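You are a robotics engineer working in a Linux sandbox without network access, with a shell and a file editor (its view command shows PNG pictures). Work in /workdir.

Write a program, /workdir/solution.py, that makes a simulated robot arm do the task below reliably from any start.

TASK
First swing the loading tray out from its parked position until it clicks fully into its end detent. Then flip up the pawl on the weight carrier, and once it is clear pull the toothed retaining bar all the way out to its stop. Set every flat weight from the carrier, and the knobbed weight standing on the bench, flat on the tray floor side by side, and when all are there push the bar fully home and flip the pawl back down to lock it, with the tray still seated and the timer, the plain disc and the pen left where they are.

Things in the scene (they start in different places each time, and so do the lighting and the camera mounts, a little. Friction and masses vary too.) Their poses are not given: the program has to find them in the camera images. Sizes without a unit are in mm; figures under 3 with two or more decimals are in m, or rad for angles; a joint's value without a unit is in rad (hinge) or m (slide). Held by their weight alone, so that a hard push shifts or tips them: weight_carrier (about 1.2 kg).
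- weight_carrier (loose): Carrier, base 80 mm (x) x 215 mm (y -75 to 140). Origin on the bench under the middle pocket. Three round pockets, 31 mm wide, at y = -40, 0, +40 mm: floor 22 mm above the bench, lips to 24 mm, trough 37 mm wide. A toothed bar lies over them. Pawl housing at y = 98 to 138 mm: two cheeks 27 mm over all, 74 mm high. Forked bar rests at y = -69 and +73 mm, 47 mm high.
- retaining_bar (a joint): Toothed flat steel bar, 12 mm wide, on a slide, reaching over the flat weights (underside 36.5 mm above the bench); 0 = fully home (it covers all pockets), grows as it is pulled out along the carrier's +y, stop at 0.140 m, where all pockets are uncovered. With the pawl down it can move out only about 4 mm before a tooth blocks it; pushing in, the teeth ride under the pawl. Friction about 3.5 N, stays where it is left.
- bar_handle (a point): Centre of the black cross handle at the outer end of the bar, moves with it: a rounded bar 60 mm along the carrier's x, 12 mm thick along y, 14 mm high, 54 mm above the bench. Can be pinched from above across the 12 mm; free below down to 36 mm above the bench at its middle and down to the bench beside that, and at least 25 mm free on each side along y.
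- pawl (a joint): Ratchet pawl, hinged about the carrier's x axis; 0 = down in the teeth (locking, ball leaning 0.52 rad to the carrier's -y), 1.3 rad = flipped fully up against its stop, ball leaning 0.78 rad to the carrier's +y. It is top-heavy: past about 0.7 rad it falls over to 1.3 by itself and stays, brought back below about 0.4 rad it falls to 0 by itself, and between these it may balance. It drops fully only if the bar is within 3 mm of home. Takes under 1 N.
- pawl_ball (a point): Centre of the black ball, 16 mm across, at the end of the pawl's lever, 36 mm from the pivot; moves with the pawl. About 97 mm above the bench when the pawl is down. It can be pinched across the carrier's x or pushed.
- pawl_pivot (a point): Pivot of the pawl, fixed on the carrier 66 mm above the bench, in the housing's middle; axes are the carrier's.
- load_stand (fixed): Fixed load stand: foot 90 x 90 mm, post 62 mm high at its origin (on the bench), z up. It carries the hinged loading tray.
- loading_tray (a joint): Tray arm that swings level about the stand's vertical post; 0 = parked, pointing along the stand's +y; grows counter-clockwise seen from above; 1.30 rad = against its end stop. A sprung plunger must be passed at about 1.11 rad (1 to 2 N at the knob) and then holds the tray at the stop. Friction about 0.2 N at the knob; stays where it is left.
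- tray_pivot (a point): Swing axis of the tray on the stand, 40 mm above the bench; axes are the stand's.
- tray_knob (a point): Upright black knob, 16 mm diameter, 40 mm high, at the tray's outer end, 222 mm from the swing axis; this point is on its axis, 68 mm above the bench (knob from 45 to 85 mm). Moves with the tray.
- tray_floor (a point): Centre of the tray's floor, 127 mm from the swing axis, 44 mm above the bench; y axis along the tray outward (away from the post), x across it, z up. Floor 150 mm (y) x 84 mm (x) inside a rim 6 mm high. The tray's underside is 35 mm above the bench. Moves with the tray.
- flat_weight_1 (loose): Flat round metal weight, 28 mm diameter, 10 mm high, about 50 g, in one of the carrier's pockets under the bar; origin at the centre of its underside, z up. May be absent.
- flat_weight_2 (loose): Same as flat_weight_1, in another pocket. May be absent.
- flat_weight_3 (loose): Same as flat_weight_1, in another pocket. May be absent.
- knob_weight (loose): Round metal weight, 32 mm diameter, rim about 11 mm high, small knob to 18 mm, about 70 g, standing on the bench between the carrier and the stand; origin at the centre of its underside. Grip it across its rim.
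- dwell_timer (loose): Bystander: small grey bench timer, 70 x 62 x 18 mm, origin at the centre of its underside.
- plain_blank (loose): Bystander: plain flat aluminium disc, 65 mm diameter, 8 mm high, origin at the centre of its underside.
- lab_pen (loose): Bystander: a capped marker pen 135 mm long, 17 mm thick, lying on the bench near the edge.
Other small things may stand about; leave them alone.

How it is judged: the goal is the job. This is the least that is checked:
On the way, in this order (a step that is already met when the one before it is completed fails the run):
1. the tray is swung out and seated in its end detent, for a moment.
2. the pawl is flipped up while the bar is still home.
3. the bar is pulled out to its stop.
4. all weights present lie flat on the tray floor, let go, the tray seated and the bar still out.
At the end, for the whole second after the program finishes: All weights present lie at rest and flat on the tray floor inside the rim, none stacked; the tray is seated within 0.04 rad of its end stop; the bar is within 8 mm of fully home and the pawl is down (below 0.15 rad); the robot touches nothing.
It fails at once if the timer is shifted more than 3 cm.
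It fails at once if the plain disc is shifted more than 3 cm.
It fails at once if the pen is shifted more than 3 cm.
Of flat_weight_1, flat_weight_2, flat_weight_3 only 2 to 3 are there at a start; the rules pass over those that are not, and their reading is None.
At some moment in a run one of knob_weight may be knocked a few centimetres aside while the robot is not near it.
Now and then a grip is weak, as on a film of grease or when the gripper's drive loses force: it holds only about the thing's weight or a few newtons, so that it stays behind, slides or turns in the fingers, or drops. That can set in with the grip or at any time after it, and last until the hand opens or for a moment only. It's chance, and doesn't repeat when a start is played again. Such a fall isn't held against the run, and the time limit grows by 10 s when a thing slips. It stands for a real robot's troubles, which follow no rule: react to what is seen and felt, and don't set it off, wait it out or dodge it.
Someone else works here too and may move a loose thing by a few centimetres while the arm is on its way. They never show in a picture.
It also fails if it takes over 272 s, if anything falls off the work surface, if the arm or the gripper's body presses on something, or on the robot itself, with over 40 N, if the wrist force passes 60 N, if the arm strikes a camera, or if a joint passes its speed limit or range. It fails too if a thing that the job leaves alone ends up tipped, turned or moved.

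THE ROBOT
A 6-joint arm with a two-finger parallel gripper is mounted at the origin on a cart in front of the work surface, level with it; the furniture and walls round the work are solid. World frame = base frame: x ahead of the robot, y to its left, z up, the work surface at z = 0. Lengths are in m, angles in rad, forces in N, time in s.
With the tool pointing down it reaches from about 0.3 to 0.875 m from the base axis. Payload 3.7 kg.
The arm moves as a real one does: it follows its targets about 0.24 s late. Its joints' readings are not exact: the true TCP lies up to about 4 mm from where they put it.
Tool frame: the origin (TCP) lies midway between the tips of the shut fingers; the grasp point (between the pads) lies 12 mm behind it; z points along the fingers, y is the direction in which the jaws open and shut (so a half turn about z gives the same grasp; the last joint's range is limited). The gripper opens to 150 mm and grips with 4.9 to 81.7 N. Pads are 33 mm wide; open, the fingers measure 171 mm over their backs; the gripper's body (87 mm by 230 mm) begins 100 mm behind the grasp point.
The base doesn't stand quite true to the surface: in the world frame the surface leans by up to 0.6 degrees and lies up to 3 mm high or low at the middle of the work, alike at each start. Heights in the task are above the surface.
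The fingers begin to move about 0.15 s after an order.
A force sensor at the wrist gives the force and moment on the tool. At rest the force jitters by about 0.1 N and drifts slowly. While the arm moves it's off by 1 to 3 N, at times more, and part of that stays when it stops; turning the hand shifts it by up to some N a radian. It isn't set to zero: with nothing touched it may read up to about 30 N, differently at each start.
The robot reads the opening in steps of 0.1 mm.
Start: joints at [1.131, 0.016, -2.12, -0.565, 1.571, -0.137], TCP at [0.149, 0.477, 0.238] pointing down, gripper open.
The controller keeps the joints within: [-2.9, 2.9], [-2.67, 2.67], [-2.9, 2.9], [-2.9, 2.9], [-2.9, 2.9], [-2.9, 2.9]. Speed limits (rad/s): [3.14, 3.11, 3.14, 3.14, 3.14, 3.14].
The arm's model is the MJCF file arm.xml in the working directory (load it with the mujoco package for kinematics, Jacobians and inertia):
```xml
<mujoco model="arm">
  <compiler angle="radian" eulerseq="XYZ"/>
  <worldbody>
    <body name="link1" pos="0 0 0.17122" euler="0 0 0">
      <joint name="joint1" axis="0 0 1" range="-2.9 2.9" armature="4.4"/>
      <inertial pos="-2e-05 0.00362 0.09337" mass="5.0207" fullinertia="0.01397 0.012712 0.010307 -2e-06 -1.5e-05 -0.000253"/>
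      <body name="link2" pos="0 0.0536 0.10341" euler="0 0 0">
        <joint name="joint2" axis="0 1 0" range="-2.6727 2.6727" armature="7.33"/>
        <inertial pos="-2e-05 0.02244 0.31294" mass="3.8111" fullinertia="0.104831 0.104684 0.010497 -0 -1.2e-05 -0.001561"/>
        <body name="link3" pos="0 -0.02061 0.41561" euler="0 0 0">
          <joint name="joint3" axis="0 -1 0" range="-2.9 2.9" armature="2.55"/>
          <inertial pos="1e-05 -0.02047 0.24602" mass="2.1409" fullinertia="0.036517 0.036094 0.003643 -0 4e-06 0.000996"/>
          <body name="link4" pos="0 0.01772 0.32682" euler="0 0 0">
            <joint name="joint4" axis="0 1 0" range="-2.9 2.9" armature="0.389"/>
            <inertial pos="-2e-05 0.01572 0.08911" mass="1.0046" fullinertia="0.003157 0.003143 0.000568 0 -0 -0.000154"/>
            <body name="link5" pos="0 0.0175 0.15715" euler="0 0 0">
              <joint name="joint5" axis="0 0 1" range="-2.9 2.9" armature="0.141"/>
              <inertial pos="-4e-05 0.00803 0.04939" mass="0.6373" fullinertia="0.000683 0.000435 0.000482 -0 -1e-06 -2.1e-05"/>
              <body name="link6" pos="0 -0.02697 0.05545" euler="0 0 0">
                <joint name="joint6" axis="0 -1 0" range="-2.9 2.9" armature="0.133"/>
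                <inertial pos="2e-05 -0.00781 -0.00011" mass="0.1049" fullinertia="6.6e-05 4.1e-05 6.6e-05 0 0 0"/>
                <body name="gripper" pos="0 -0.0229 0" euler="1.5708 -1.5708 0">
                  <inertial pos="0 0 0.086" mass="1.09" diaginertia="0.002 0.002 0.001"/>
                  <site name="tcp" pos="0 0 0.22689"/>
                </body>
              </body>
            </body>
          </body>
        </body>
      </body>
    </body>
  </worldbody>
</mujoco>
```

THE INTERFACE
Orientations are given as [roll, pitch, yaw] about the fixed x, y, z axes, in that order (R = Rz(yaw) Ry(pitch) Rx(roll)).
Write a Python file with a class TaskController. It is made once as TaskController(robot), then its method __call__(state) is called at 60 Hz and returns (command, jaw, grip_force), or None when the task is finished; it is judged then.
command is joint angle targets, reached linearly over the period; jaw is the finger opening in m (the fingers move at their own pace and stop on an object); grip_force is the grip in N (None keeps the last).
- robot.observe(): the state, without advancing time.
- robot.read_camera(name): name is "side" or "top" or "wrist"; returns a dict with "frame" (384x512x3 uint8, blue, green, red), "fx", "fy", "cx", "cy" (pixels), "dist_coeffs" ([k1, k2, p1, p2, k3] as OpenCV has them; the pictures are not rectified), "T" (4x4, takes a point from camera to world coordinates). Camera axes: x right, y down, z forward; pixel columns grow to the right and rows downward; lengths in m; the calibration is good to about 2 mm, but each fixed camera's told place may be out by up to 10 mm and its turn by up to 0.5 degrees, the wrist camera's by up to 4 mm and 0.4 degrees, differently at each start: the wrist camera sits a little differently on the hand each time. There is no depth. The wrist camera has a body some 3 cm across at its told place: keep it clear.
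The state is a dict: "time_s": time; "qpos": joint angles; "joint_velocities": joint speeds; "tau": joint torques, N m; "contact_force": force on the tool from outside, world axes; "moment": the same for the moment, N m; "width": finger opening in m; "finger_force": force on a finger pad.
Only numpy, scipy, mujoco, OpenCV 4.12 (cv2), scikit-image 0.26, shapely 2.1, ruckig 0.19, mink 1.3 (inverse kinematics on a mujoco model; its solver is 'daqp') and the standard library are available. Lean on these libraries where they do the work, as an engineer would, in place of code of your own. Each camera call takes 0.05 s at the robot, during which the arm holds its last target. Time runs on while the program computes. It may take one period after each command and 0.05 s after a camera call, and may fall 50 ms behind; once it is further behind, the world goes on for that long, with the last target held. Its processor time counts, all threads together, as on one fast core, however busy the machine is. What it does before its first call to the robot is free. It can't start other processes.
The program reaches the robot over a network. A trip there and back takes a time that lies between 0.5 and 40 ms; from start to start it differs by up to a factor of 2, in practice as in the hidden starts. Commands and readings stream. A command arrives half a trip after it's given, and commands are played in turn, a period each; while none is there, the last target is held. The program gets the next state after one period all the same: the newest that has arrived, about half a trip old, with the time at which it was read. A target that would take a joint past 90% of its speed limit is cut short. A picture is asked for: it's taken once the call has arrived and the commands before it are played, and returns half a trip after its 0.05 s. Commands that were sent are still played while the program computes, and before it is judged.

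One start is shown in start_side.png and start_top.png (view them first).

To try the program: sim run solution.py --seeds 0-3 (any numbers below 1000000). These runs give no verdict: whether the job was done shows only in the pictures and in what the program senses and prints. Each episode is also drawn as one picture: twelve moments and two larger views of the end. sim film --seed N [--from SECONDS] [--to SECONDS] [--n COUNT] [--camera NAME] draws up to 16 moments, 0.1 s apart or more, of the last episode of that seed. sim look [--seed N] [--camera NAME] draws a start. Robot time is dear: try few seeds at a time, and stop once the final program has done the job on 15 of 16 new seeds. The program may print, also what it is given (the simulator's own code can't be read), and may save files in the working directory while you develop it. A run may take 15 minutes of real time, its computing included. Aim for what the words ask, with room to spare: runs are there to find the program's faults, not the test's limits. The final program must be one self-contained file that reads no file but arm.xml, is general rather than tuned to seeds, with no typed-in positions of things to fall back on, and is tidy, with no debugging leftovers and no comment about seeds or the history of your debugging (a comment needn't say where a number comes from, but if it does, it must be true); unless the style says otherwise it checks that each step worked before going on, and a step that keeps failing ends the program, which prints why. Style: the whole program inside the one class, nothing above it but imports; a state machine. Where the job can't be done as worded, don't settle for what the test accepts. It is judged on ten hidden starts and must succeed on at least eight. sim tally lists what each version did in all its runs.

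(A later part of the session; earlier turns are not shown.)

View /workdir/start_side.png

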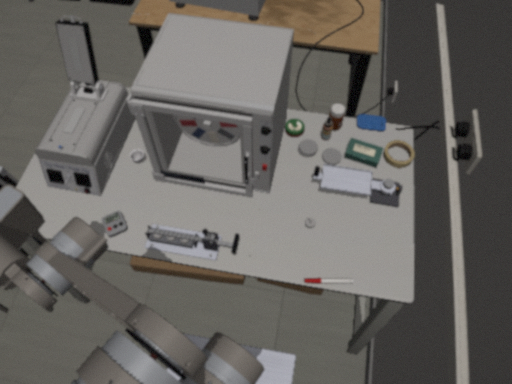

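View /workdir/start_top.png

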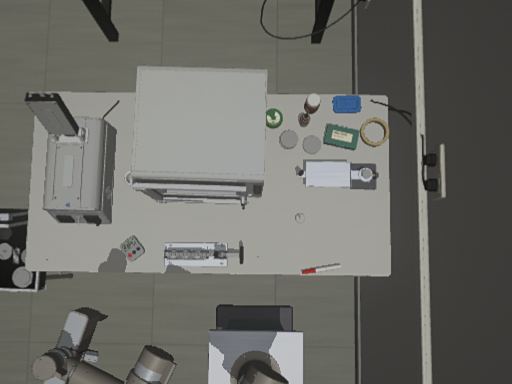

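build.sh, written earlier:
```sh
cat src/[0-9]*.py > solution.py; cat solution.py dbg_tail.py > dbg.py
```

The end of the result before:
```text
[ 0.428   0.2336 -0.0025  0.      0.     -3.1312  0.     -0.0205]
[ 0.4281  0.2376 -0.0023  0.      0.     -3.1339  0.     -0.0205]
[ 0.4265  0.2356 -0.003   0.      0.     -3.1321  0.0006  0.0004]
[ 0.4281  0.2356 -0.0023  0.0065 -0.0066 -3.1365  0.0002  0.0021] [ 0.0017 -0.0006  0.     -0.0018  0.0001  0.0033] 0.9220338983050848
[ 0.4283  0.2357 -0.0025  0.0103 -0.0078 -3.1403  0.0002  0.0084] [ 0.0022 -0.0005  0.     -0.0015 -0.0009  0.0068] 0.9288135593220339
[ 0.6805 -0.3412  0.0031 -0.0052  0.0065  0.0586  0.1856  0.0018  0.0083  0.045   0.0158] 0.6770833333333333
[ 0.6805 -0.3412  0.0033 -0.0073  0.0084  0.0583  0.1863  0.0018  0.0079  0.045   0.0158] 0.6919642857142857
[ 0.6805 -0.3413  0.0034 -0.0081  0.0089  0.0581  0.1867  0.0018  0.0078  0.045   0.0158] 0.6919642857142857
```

```bash
cd /workdir; sed -i 's/FLOOR_Z = 0.011,/FLOOR_Z = 0.008,/' src/0_head.py; sed -i 's/(0, 0, 0.062), 0.015, 0/(0, 0, 0.062), 0.0158, 0/' src/4_vision.py; sh build.sh; time sim run dbg.py --seeds 1; cat $(ls -t d/*.txt|head -1)
```

```text
seed 1: ran (14.22 s, 3.67 s of it while the program computed)
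  peaks (forces smoothed over 0.04 s; joint_speed as a share of its limit): {'wrist_N': 1.22, 'joint_speed': 0.5}
  printed:
    log 492.730
    Giving up in state 'find stand': the wrist camera does not show the stand after 3 tries.
    carrier [ 0.4246  0.2699 -3.0273  0.0014  0.0128] from [0.4246 0.2699] stand [ 0.6515 -0.3373  0.0698  0.    ] {"the wrist camera's views of the carrier do not agree": 2, 'the wrist camera does not show the stand': 4}
seed 1 drawn, picture: /workdir/pics/film_3_1.png
1 run
   0.0 rough (array([ 0.4116,  0.2894,  0.    ,  0.    ,  0.    , -3.002 ]), 0.7998091578483582)
   0.0 rough (array([ 0.6515, -0.3373,  0.    ,  0.    ,  0.    ,  0.0698]), 0.792442798614502)
   0.0 ==> calibrate
   3.4 shot 0
   3.4   fit _body_shape [ 0.4195  0.2921 -0.0061  0.      0.     -3.0203  0.      0.    ]  0.56
   3.4   fit _carrier_shape [ 0.4216  0.2748 -0.0063  0.      0.     -3.0204  0.      0.    ]  0.66
   3.4   fit _carrier_shape [ 0.4243  0.2525 -0.0059  0.      0.     -3.0208  0.      0.    ]  0.68
   3.4 ==> calibrate
   4.4 shot 1
   4.4   fit _body_shape [ 0.4195  0.292  -0.0061  0.      0.     -3.0203  0.      0.    ]  0.57
   4.4   fit _carrier_shape [ 0.4222  0.269  -0.0052  0.      0.     -3.0208  0.      0.    ]  0.86
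   7.1 shot 2
   7.1   fit _carrier_shape [ 0.4259  0.2726 -0.0045  0.      0.     -3.0205  0.     -0.014 ]  0.87
   8.9 shot 3
   8.9   fit _carrier_shape [ 0.4223  0.2723 -0.0046  0.      0.     -3.0197  0.0015  0.008 ]  0.93
   8.9   fit _carrier_shape [ 0.4246  0.2701 -0.0046  0.0035 -0.0038 -3.0239  0.0013  0.0116] [ 0.0029  0.0024  0.     -0.0002 -0.0032  0.0036] 0.86
   8.9   fit _carrier_shape [ 0.4246  0.2699 -0.0046  0.0044 -0.0051 -3.0273  0.0014  0.0128] [ 0.0033  0.0024  0.     -0.0009 -0.0043  0.0069] 0.86
   8.9   w flat [0.4295 0.2309 0.0174] 0.55/0.85
   8.9 ==> find stand
  12.1 shot 4
  12.1   fit _tray_shape [ 0.6369 -0.3517  0.0044  0.      0.      0.0075  0.    ]  0.21
  12.1   fit _stand_shape [ 0.6334 -0.3559  0.0023 -0.0002  0.0002 -0.087   0.0735]  0.22
  12.1 ==> find stand
  12.3 shot 5
  12.3   fit _tray_shape [ 0.6379 -0.3515  0.0059  0.      0.      0.0121  0.    ]  0.21
  12.3   fit _stand_shape [ 0.645  -0.3531  0.0145  0.0002 -0.0001  0.0127  0.0287]  0.29
  12.3 ==> find stand
  12.7 shot 6
  12.7   fit _tray_shape [ 0.6379 -0.3515  0.006   0.      0.      0.012   0.    ]  0.20
  12.7   fit _stand_shape [ 0.645  -0.3531  0.0144  0.0002 -0.0001  0.0135  0.0278]  0.28
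  12.7 ==> find stand
  12.7 ==> park
  12.9 ==> done

real	0m16.880s
user	0m0.025s
sys	0m0.005s
```

```bash
cd /workdir; sed -i "s/s.name='%.3f'%v\['fx'\]/s.name='%05d'%(int(abs(v['T'][0,3])*1e7)%100000)/" dbg_tail.py; cp d/492.730.pkl d/a.pkl; python3 - <<'E'
from off import *
sh,log,top=load('a')
mont([draw(use(sh[i])) for i in (0,2,3,4)],2)
f=sh[4]['frame'];print(f[20:30,100:110].std((0,1)),f[20:30,100:110].mean((0,1)))
E
```

View /workdir/m.png

```text
[0.4744 0.4073 0.4753] [160.07 172.79 176.79]
```

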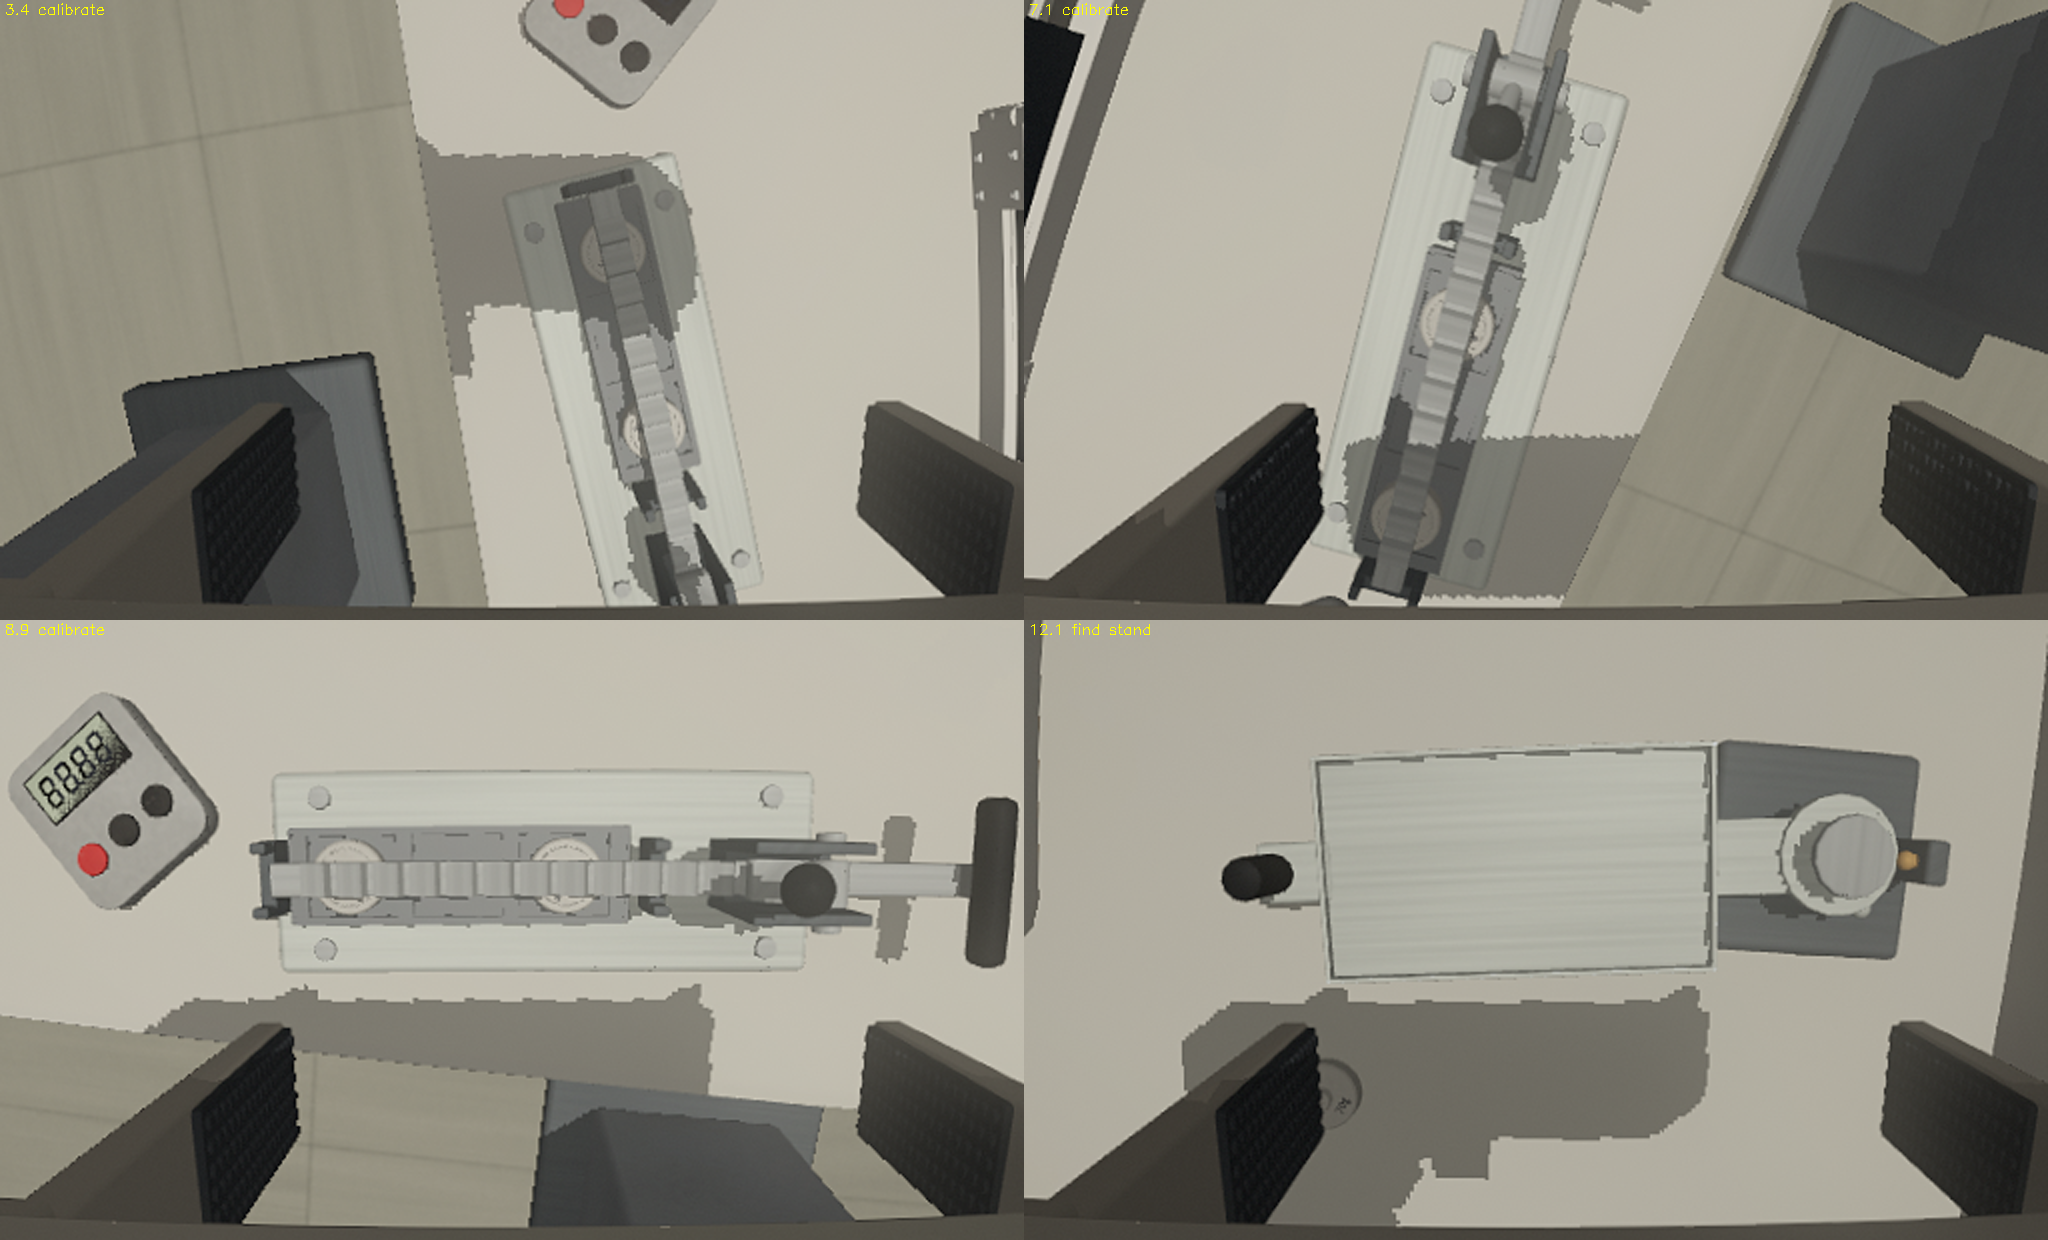

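```bash
cd /workdir; python3 - <<'E'
v=open('src/4_vision.py').read()
def rep(a,b):
    global v
    assert v.count(a)==1,a
    v=v.replace(a,b)
def between(a,b,new):
    global v
    i=v.index(a);j=v.index(b,i);v=v[:i]+new+v[j:]
between("    def _gradient(grey","    def _camera(",'''    def _gradient(image, blur):
        """Gradients of each colour along x and y, relative to the local brightness: alike in light and shade."""
        smooth, level = cv2.GaussianBlur(image, (0, 0), blur), 8 * (cv2.blur(image, (15, 15)) + 10)
        return cv2.Sobel(smooth, -1, 1, 0) / level, cv2.Sobel(smooth, -1, 0, 1) / level

    @staticmethod
    def _orientation(gx, gy):
        """Cosine and sine of twice the gradient's angle; both fade out where there is no distinct edge."""
        xx, yy, xy = (cv2.transform(product, np.full((1, 3), 1 / 3)) for product in (gx * gx, gy * gy, gx * gy))
        energy = xx + yy + 0.008 ** 2
        return (xx - yy) / energy, 2 * xy / energy

''')
rep('''view["grey"] = view["frame"].astype(np.float32).mean(2)
        view["gradient"] = self._gradient(view["grey"], 0.7)''','''view["image"] = view["frame"].astype(np.float32)
        view["gradient"] = self._gradient(view["image"], 0.7)''')
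rep('np.subtract(view["grey"].shape, 8)','np.subtract(view["image"].shape[:2], 8)')
between('        if "coarse" not in view','            if scores.max() > best','''        bins, (rows, columns) = 16, view["clear"].shape
        if "edges by angle" not in view:
            cosine, sine = self._orientation(*view["gradient"])
            maps = [np.maximum(cosine * np.cos(angle) + sine * np.sin(angle), 0) ** 3 * view["clear"]
                    for angle in np.linspace(0, 2 * np.pi, bins, endpoint=False, dtype=np.float32)]
            view["edges by angle"] = np.array([cv2.blur(cv2.dilate(m, np.ones((3, 3))), (3, 3)) for m in maps])
        steps = np.arange(-reach, reach + 1e-6, 0.003)
        shifts = np.stack(np.meshgrid(steps, steps, [0.0]), -1).reshape(-1, 1, 3)
        best = (pose, -np.inf)
        for value in values:
            trial = pose.copy()
            trial[index] = value
            _, normals, _, points = (a[::2 if reach else 1] for a in self._edge_pixels(view, shape, trial))
            pixels = self._project(view, self._camera(view), points + shifts).round().astype(int)
            angles = (np.arctan2(normals[:, 1], normals[:, 0]) * bins / np.pi).round().astype(int) % bins
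            seen = view["edges by angle"][angles, pixels[..., 1].clip(0, rows - 1), pixels[..., 0].clip(0, columns - 1)]
            rarity = 1 / ((normals @ normals.T) ** 4).sum(1)        # short ends count as much as long sides
            scores = seen @ rarity / rarity.sum()
''')
between('        seen = self._sample(view["gradient"]','        peak = np.pad','''        gx, gy = (self._sample(gradient, probes, cv2.INTER_CUBIC) for gradient in view["gradient"])
        across = gx * normals[:, :1, None] + gy * normals[:, 1:, None]
        strength = np.where(shades[:, None, None] == 0, abs(across), shades[:, None, None] * across).max(2)
''')
rep("0.85 * np.linalg.norm(seen, axis=2)","0.85 * np.hypot(gx, gy).max(2)")
between('        gx, gy = np.moveaxis','        size = int(radius','''        cosine, sine = self._orientation(*self._gradient(self._sample(view["image"], pixels), 0.9))
        clear = self._sample(view["clear"], pixels)
''')
between('        scores = (cv2.filter2D','        found = []','''        scores = (cv2.filter2D(cosine * clear, -1, ring * np.cos(angle))
                  + cv2.filter2D(sine * clear, -1, ring * np.sin(angle)))
''')
rep("edges = np.vstack([rim, knob])","edges = np.vstack([self.rim_edges, knob])")
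rep("        rim = self._rectangle(-0.044, 0.044, self.FLOOR_Y - 0.077, self.FLOOR_Y + 0.077, 0.05, -1)\n","")
rep("    def _tray_shape(",'''    def _make_rim_edges(self):
        return np.vstack([self._rectangle(-x, x, self.FLOOR_Y - y, self.FLOOR_Y + y, 0.05, shade)
                          for x, y, shade in ((0.044, 0.077, -1), (0.042, 0.075, 1))])

    def _tray_shape(''')
between("            for shape, index, values, leeway in","            pose, _, share = self._fit([view], self._carrier_shape",'''            for shape, index, values, leeway in ((self._handle_shape, self.BAR, np.arange(-0.004, 0.146, 0.001), 0.004),
                                                 (self._ball_shape, self.PAWL, np.arange(-0.06, 1.4, 0.03), 0.1)):
                trial = self._search_black(view, shape, pose, index, values)
                if self._match(view, shape, trial, None, 3)[2].mean() > 0.65:
                    pose, spread[index] = trial, leeway
''')
rep("    def _match(",'''    def _search_black(self, view, shape, pose, index, values):
        """Tries values of a joint; returns the pose in which a black part's outline stands out most."""
        def contrast(trial):
            pixels, normals, _, _ = self._edge_pixels(view, shape, trial)
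            inside, outside = self._sample(view["image"], np.stack([pixels - 2 * normals, pixels + 2 * normals])).mean(2)
            return (np.tanh(3 * np.log((outside + 5) / (inside + 5))) * self._sample(view["clear"], pixels[None])).mean()

        trials = np.tile(pose, (len(values), 1))
        trials[:, index] = values
        return max(trials, key=contrast)

    def _match(''')
rep("((0.006, 0.03), (0.03, 0.12), (0.066, 0.45))","((0.033, 0.06), (0.066, 0.45))")
open('src/4_vision.py','w').write(v)
E
sh build.sh; cat > t1.py <<'E'
from off import *
def stand(view):
    turns = t.stand[5] + np.arange(-0.12, 0.121, 0.02)
    pose, s0 = t._search(view, t._tray_shape, t.stand, 5, turns, 0.039)
    pose, _, s1 = t._fit([view], t._tray_shape, pose, [0.005, 0.005, 0.004, 0, 0, 0.03, 0])
    heading = pose[5]
    pose, s2 = t._search(view, t._foot_shape, pose, 5, heading + np.arange(-1.0, 0.2, 0.02), 0.003)
    pose[6] = heading - pose[5]
    pose, _, share = t._fit([view], t._stand_shape, pose, [0.005, 0.005, 0.004, 0.002, 0.002, 0.03, 0.03]);print(pose,s0,s1,s2,share);return draw(view,[(t._stand_shape,pose)])
sh,log,top=load('a');ims=[]
for i in (0,2,3):
    v=use(sh[i]);t0=time.time();p=t._fit_carrier(v);print(p,time.time()-t0,v['joints seen'])
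    for k in range(4):
        t.carrier=p+np.r_[np.random.uniform(-.05,.05,2),0,0,0,np.random.uniform(-.3,.3),0,0];t0=time.time();print('  ',t._fit_carrier(v),time.time()-t0)
    print([(w['pose'][:2],w['score'],w['share']) for w in t._find_weights(v,'flat',p[:3]+[0,0,.022],.05)])
    if i<3: ims.append(draw(v,[(t._carrier_shape,p)]))
ims.append(stand(use(sh[4])))
sh,log=load('p1_1');S={c['tag']:c for c in sh};t.mount=np.r_[0.0022,-0.0005,0,-0.0015,-0.0009,0.0068]
for c in sh[2:]: t._prepare(c,c['tool'],c['st']['width'])
t.stand=np.r_[0.6842,-0.3405,0,0,0,.2094,0];ims.append(stand(S['t0']))
t.carrier=np.r_[.435,.235,-.0025,0,0,-3.1416,0,0]
for k in('c0','c1','c2','c3'): print(t._fit_carrier(S[k]),S[k]['joints seen'])
mont(ims,2)
E
python3 t1.py
```

View /workdir/m.png

```text
[ 0.4222  0.2691 -0.005   0.      0.     -3.021   0.      0.    ] 0.1813807487487793 set()
   [ 0.4222  0.2691 -0.005   0.      0.     -3.021   0.      0.    ] 0.7269139289855957
   [ 0.4222  0.2691 -0.005   0.      0.     -3.021   0.      0.    ] 0.7201957702636719
   [ 0.4222  0.2691 -0.005   0.      0.     -3.0209  0.      0.    ] 0.7008020877838135
   [ 0.4222  0.2691 -0.005   0.      0.     -3.021   0.      0.    ] 0.708411455154419
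[(array([0.4177, 0.3093]), np.float32(0.5635165), np.float64(0.75)), (array([0.4276, 0.2286]), np.float32(0.5287755), np.float64(0.8333333333333334)), (array([0.4259, 0.2729]), np.float32(0.4443106), np.float64(0.6041666666666666))]
[ 0.4259  0.2726 -0.0044  0.      0.     -3.0205  0.     -0.0144] 0.1549074649810791 {7}
   [ 0.4259  0.2726 -0.0044  0.      0.     -3.0205  0.     -0.0148] 0.6737732887268066
   [ 0.4259  0.2726 -0.0044  0.      0.     -3.0205  0.     -0.0144] 0.6665768623352051
   [ 0.4259  0.2726 -0.0044  0.      0.     -3.0205  0.     -0.0146] 0.7086086273193359
   [ 0.4259  0.2726 -0.0044  0.      0.     -3.0205  0.     -0.0146] 0.7064056396484375
[(array([0.4209, 0.3136]), np.float32(0.81407326), np.float64(0.8958333333333334)), (array([0.4309, 0.2341]), np.float32(0.5379077), np.float64(0.8125)), (array([0.4326, 0.2561]), np.float32(0.44897667), np.float64(0.6041666666666666))]
[ 0.4223  0.2723 -0.0044  0.      0.     -3.0198  0.0014  0.0069] 0.15179133415222168 {6, 7}
   [ 0.4224  0.2723 -0.0044  0.      0.     -3.0198  0.0014  0.0067] 0.11917614936828613
   [ 0.4224  0.2723 -0.0044  0.      0.     -3.0198  0.0014  0.0067] 0.695568323135376
   [ 0.4223  0.2723 -0.0044  0.      0.     -3.0198  0.0014  0.0069] 0.7083871364593506
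   [ 0.4224  0.2723 -0.0044  0.      0.     -3.0198  0.0014  0.0068] 0.1090548038482666
[(array([0.4275, 0.2332]), np.float32(0.5577699), np.float64(0.8125))]
Traceback (most recent call last):
  File "/workdir/t1.py", line 17, in <module>
    ims.append(stand(use(sh[4])))
               ~~~~~^^^^^^^^^^^^
  File "/workdir/t1.py", line 4, in stand
    pose, s0 = t._search(view, t._tray_shape, t.stand, 5, turns, 0.039)
               ~~~~~~~~~^^^^^^^^^^^^^^^^^^^^^^^^^^^^^^^^^^^^^^^^^^^^^^^
  File "/workdir/solution.py", line 890, in _search
    _, normals, _, points = (a[::2 if reach else 1] for a in self._edge_pixels(view, shape, trial))
                                                             ~~~~~~~~~~~~~~~~~^^^^^^^^^^^^^^^^^^^^
  File "/workdir/solution.py", line 870, in _edge_pixels
    edges = shape(pose, (camera[:3, 3] - pose[:3]) @ turn)
  File "/workdir/solution.py", line 780, in _tray_shape
    edges = np.vstack([self.rim_edges, knob])
                       ^^^^^^^^^^^^^^
AttributeError: 'TaskController' object has no attribute 'rim_edges'
```

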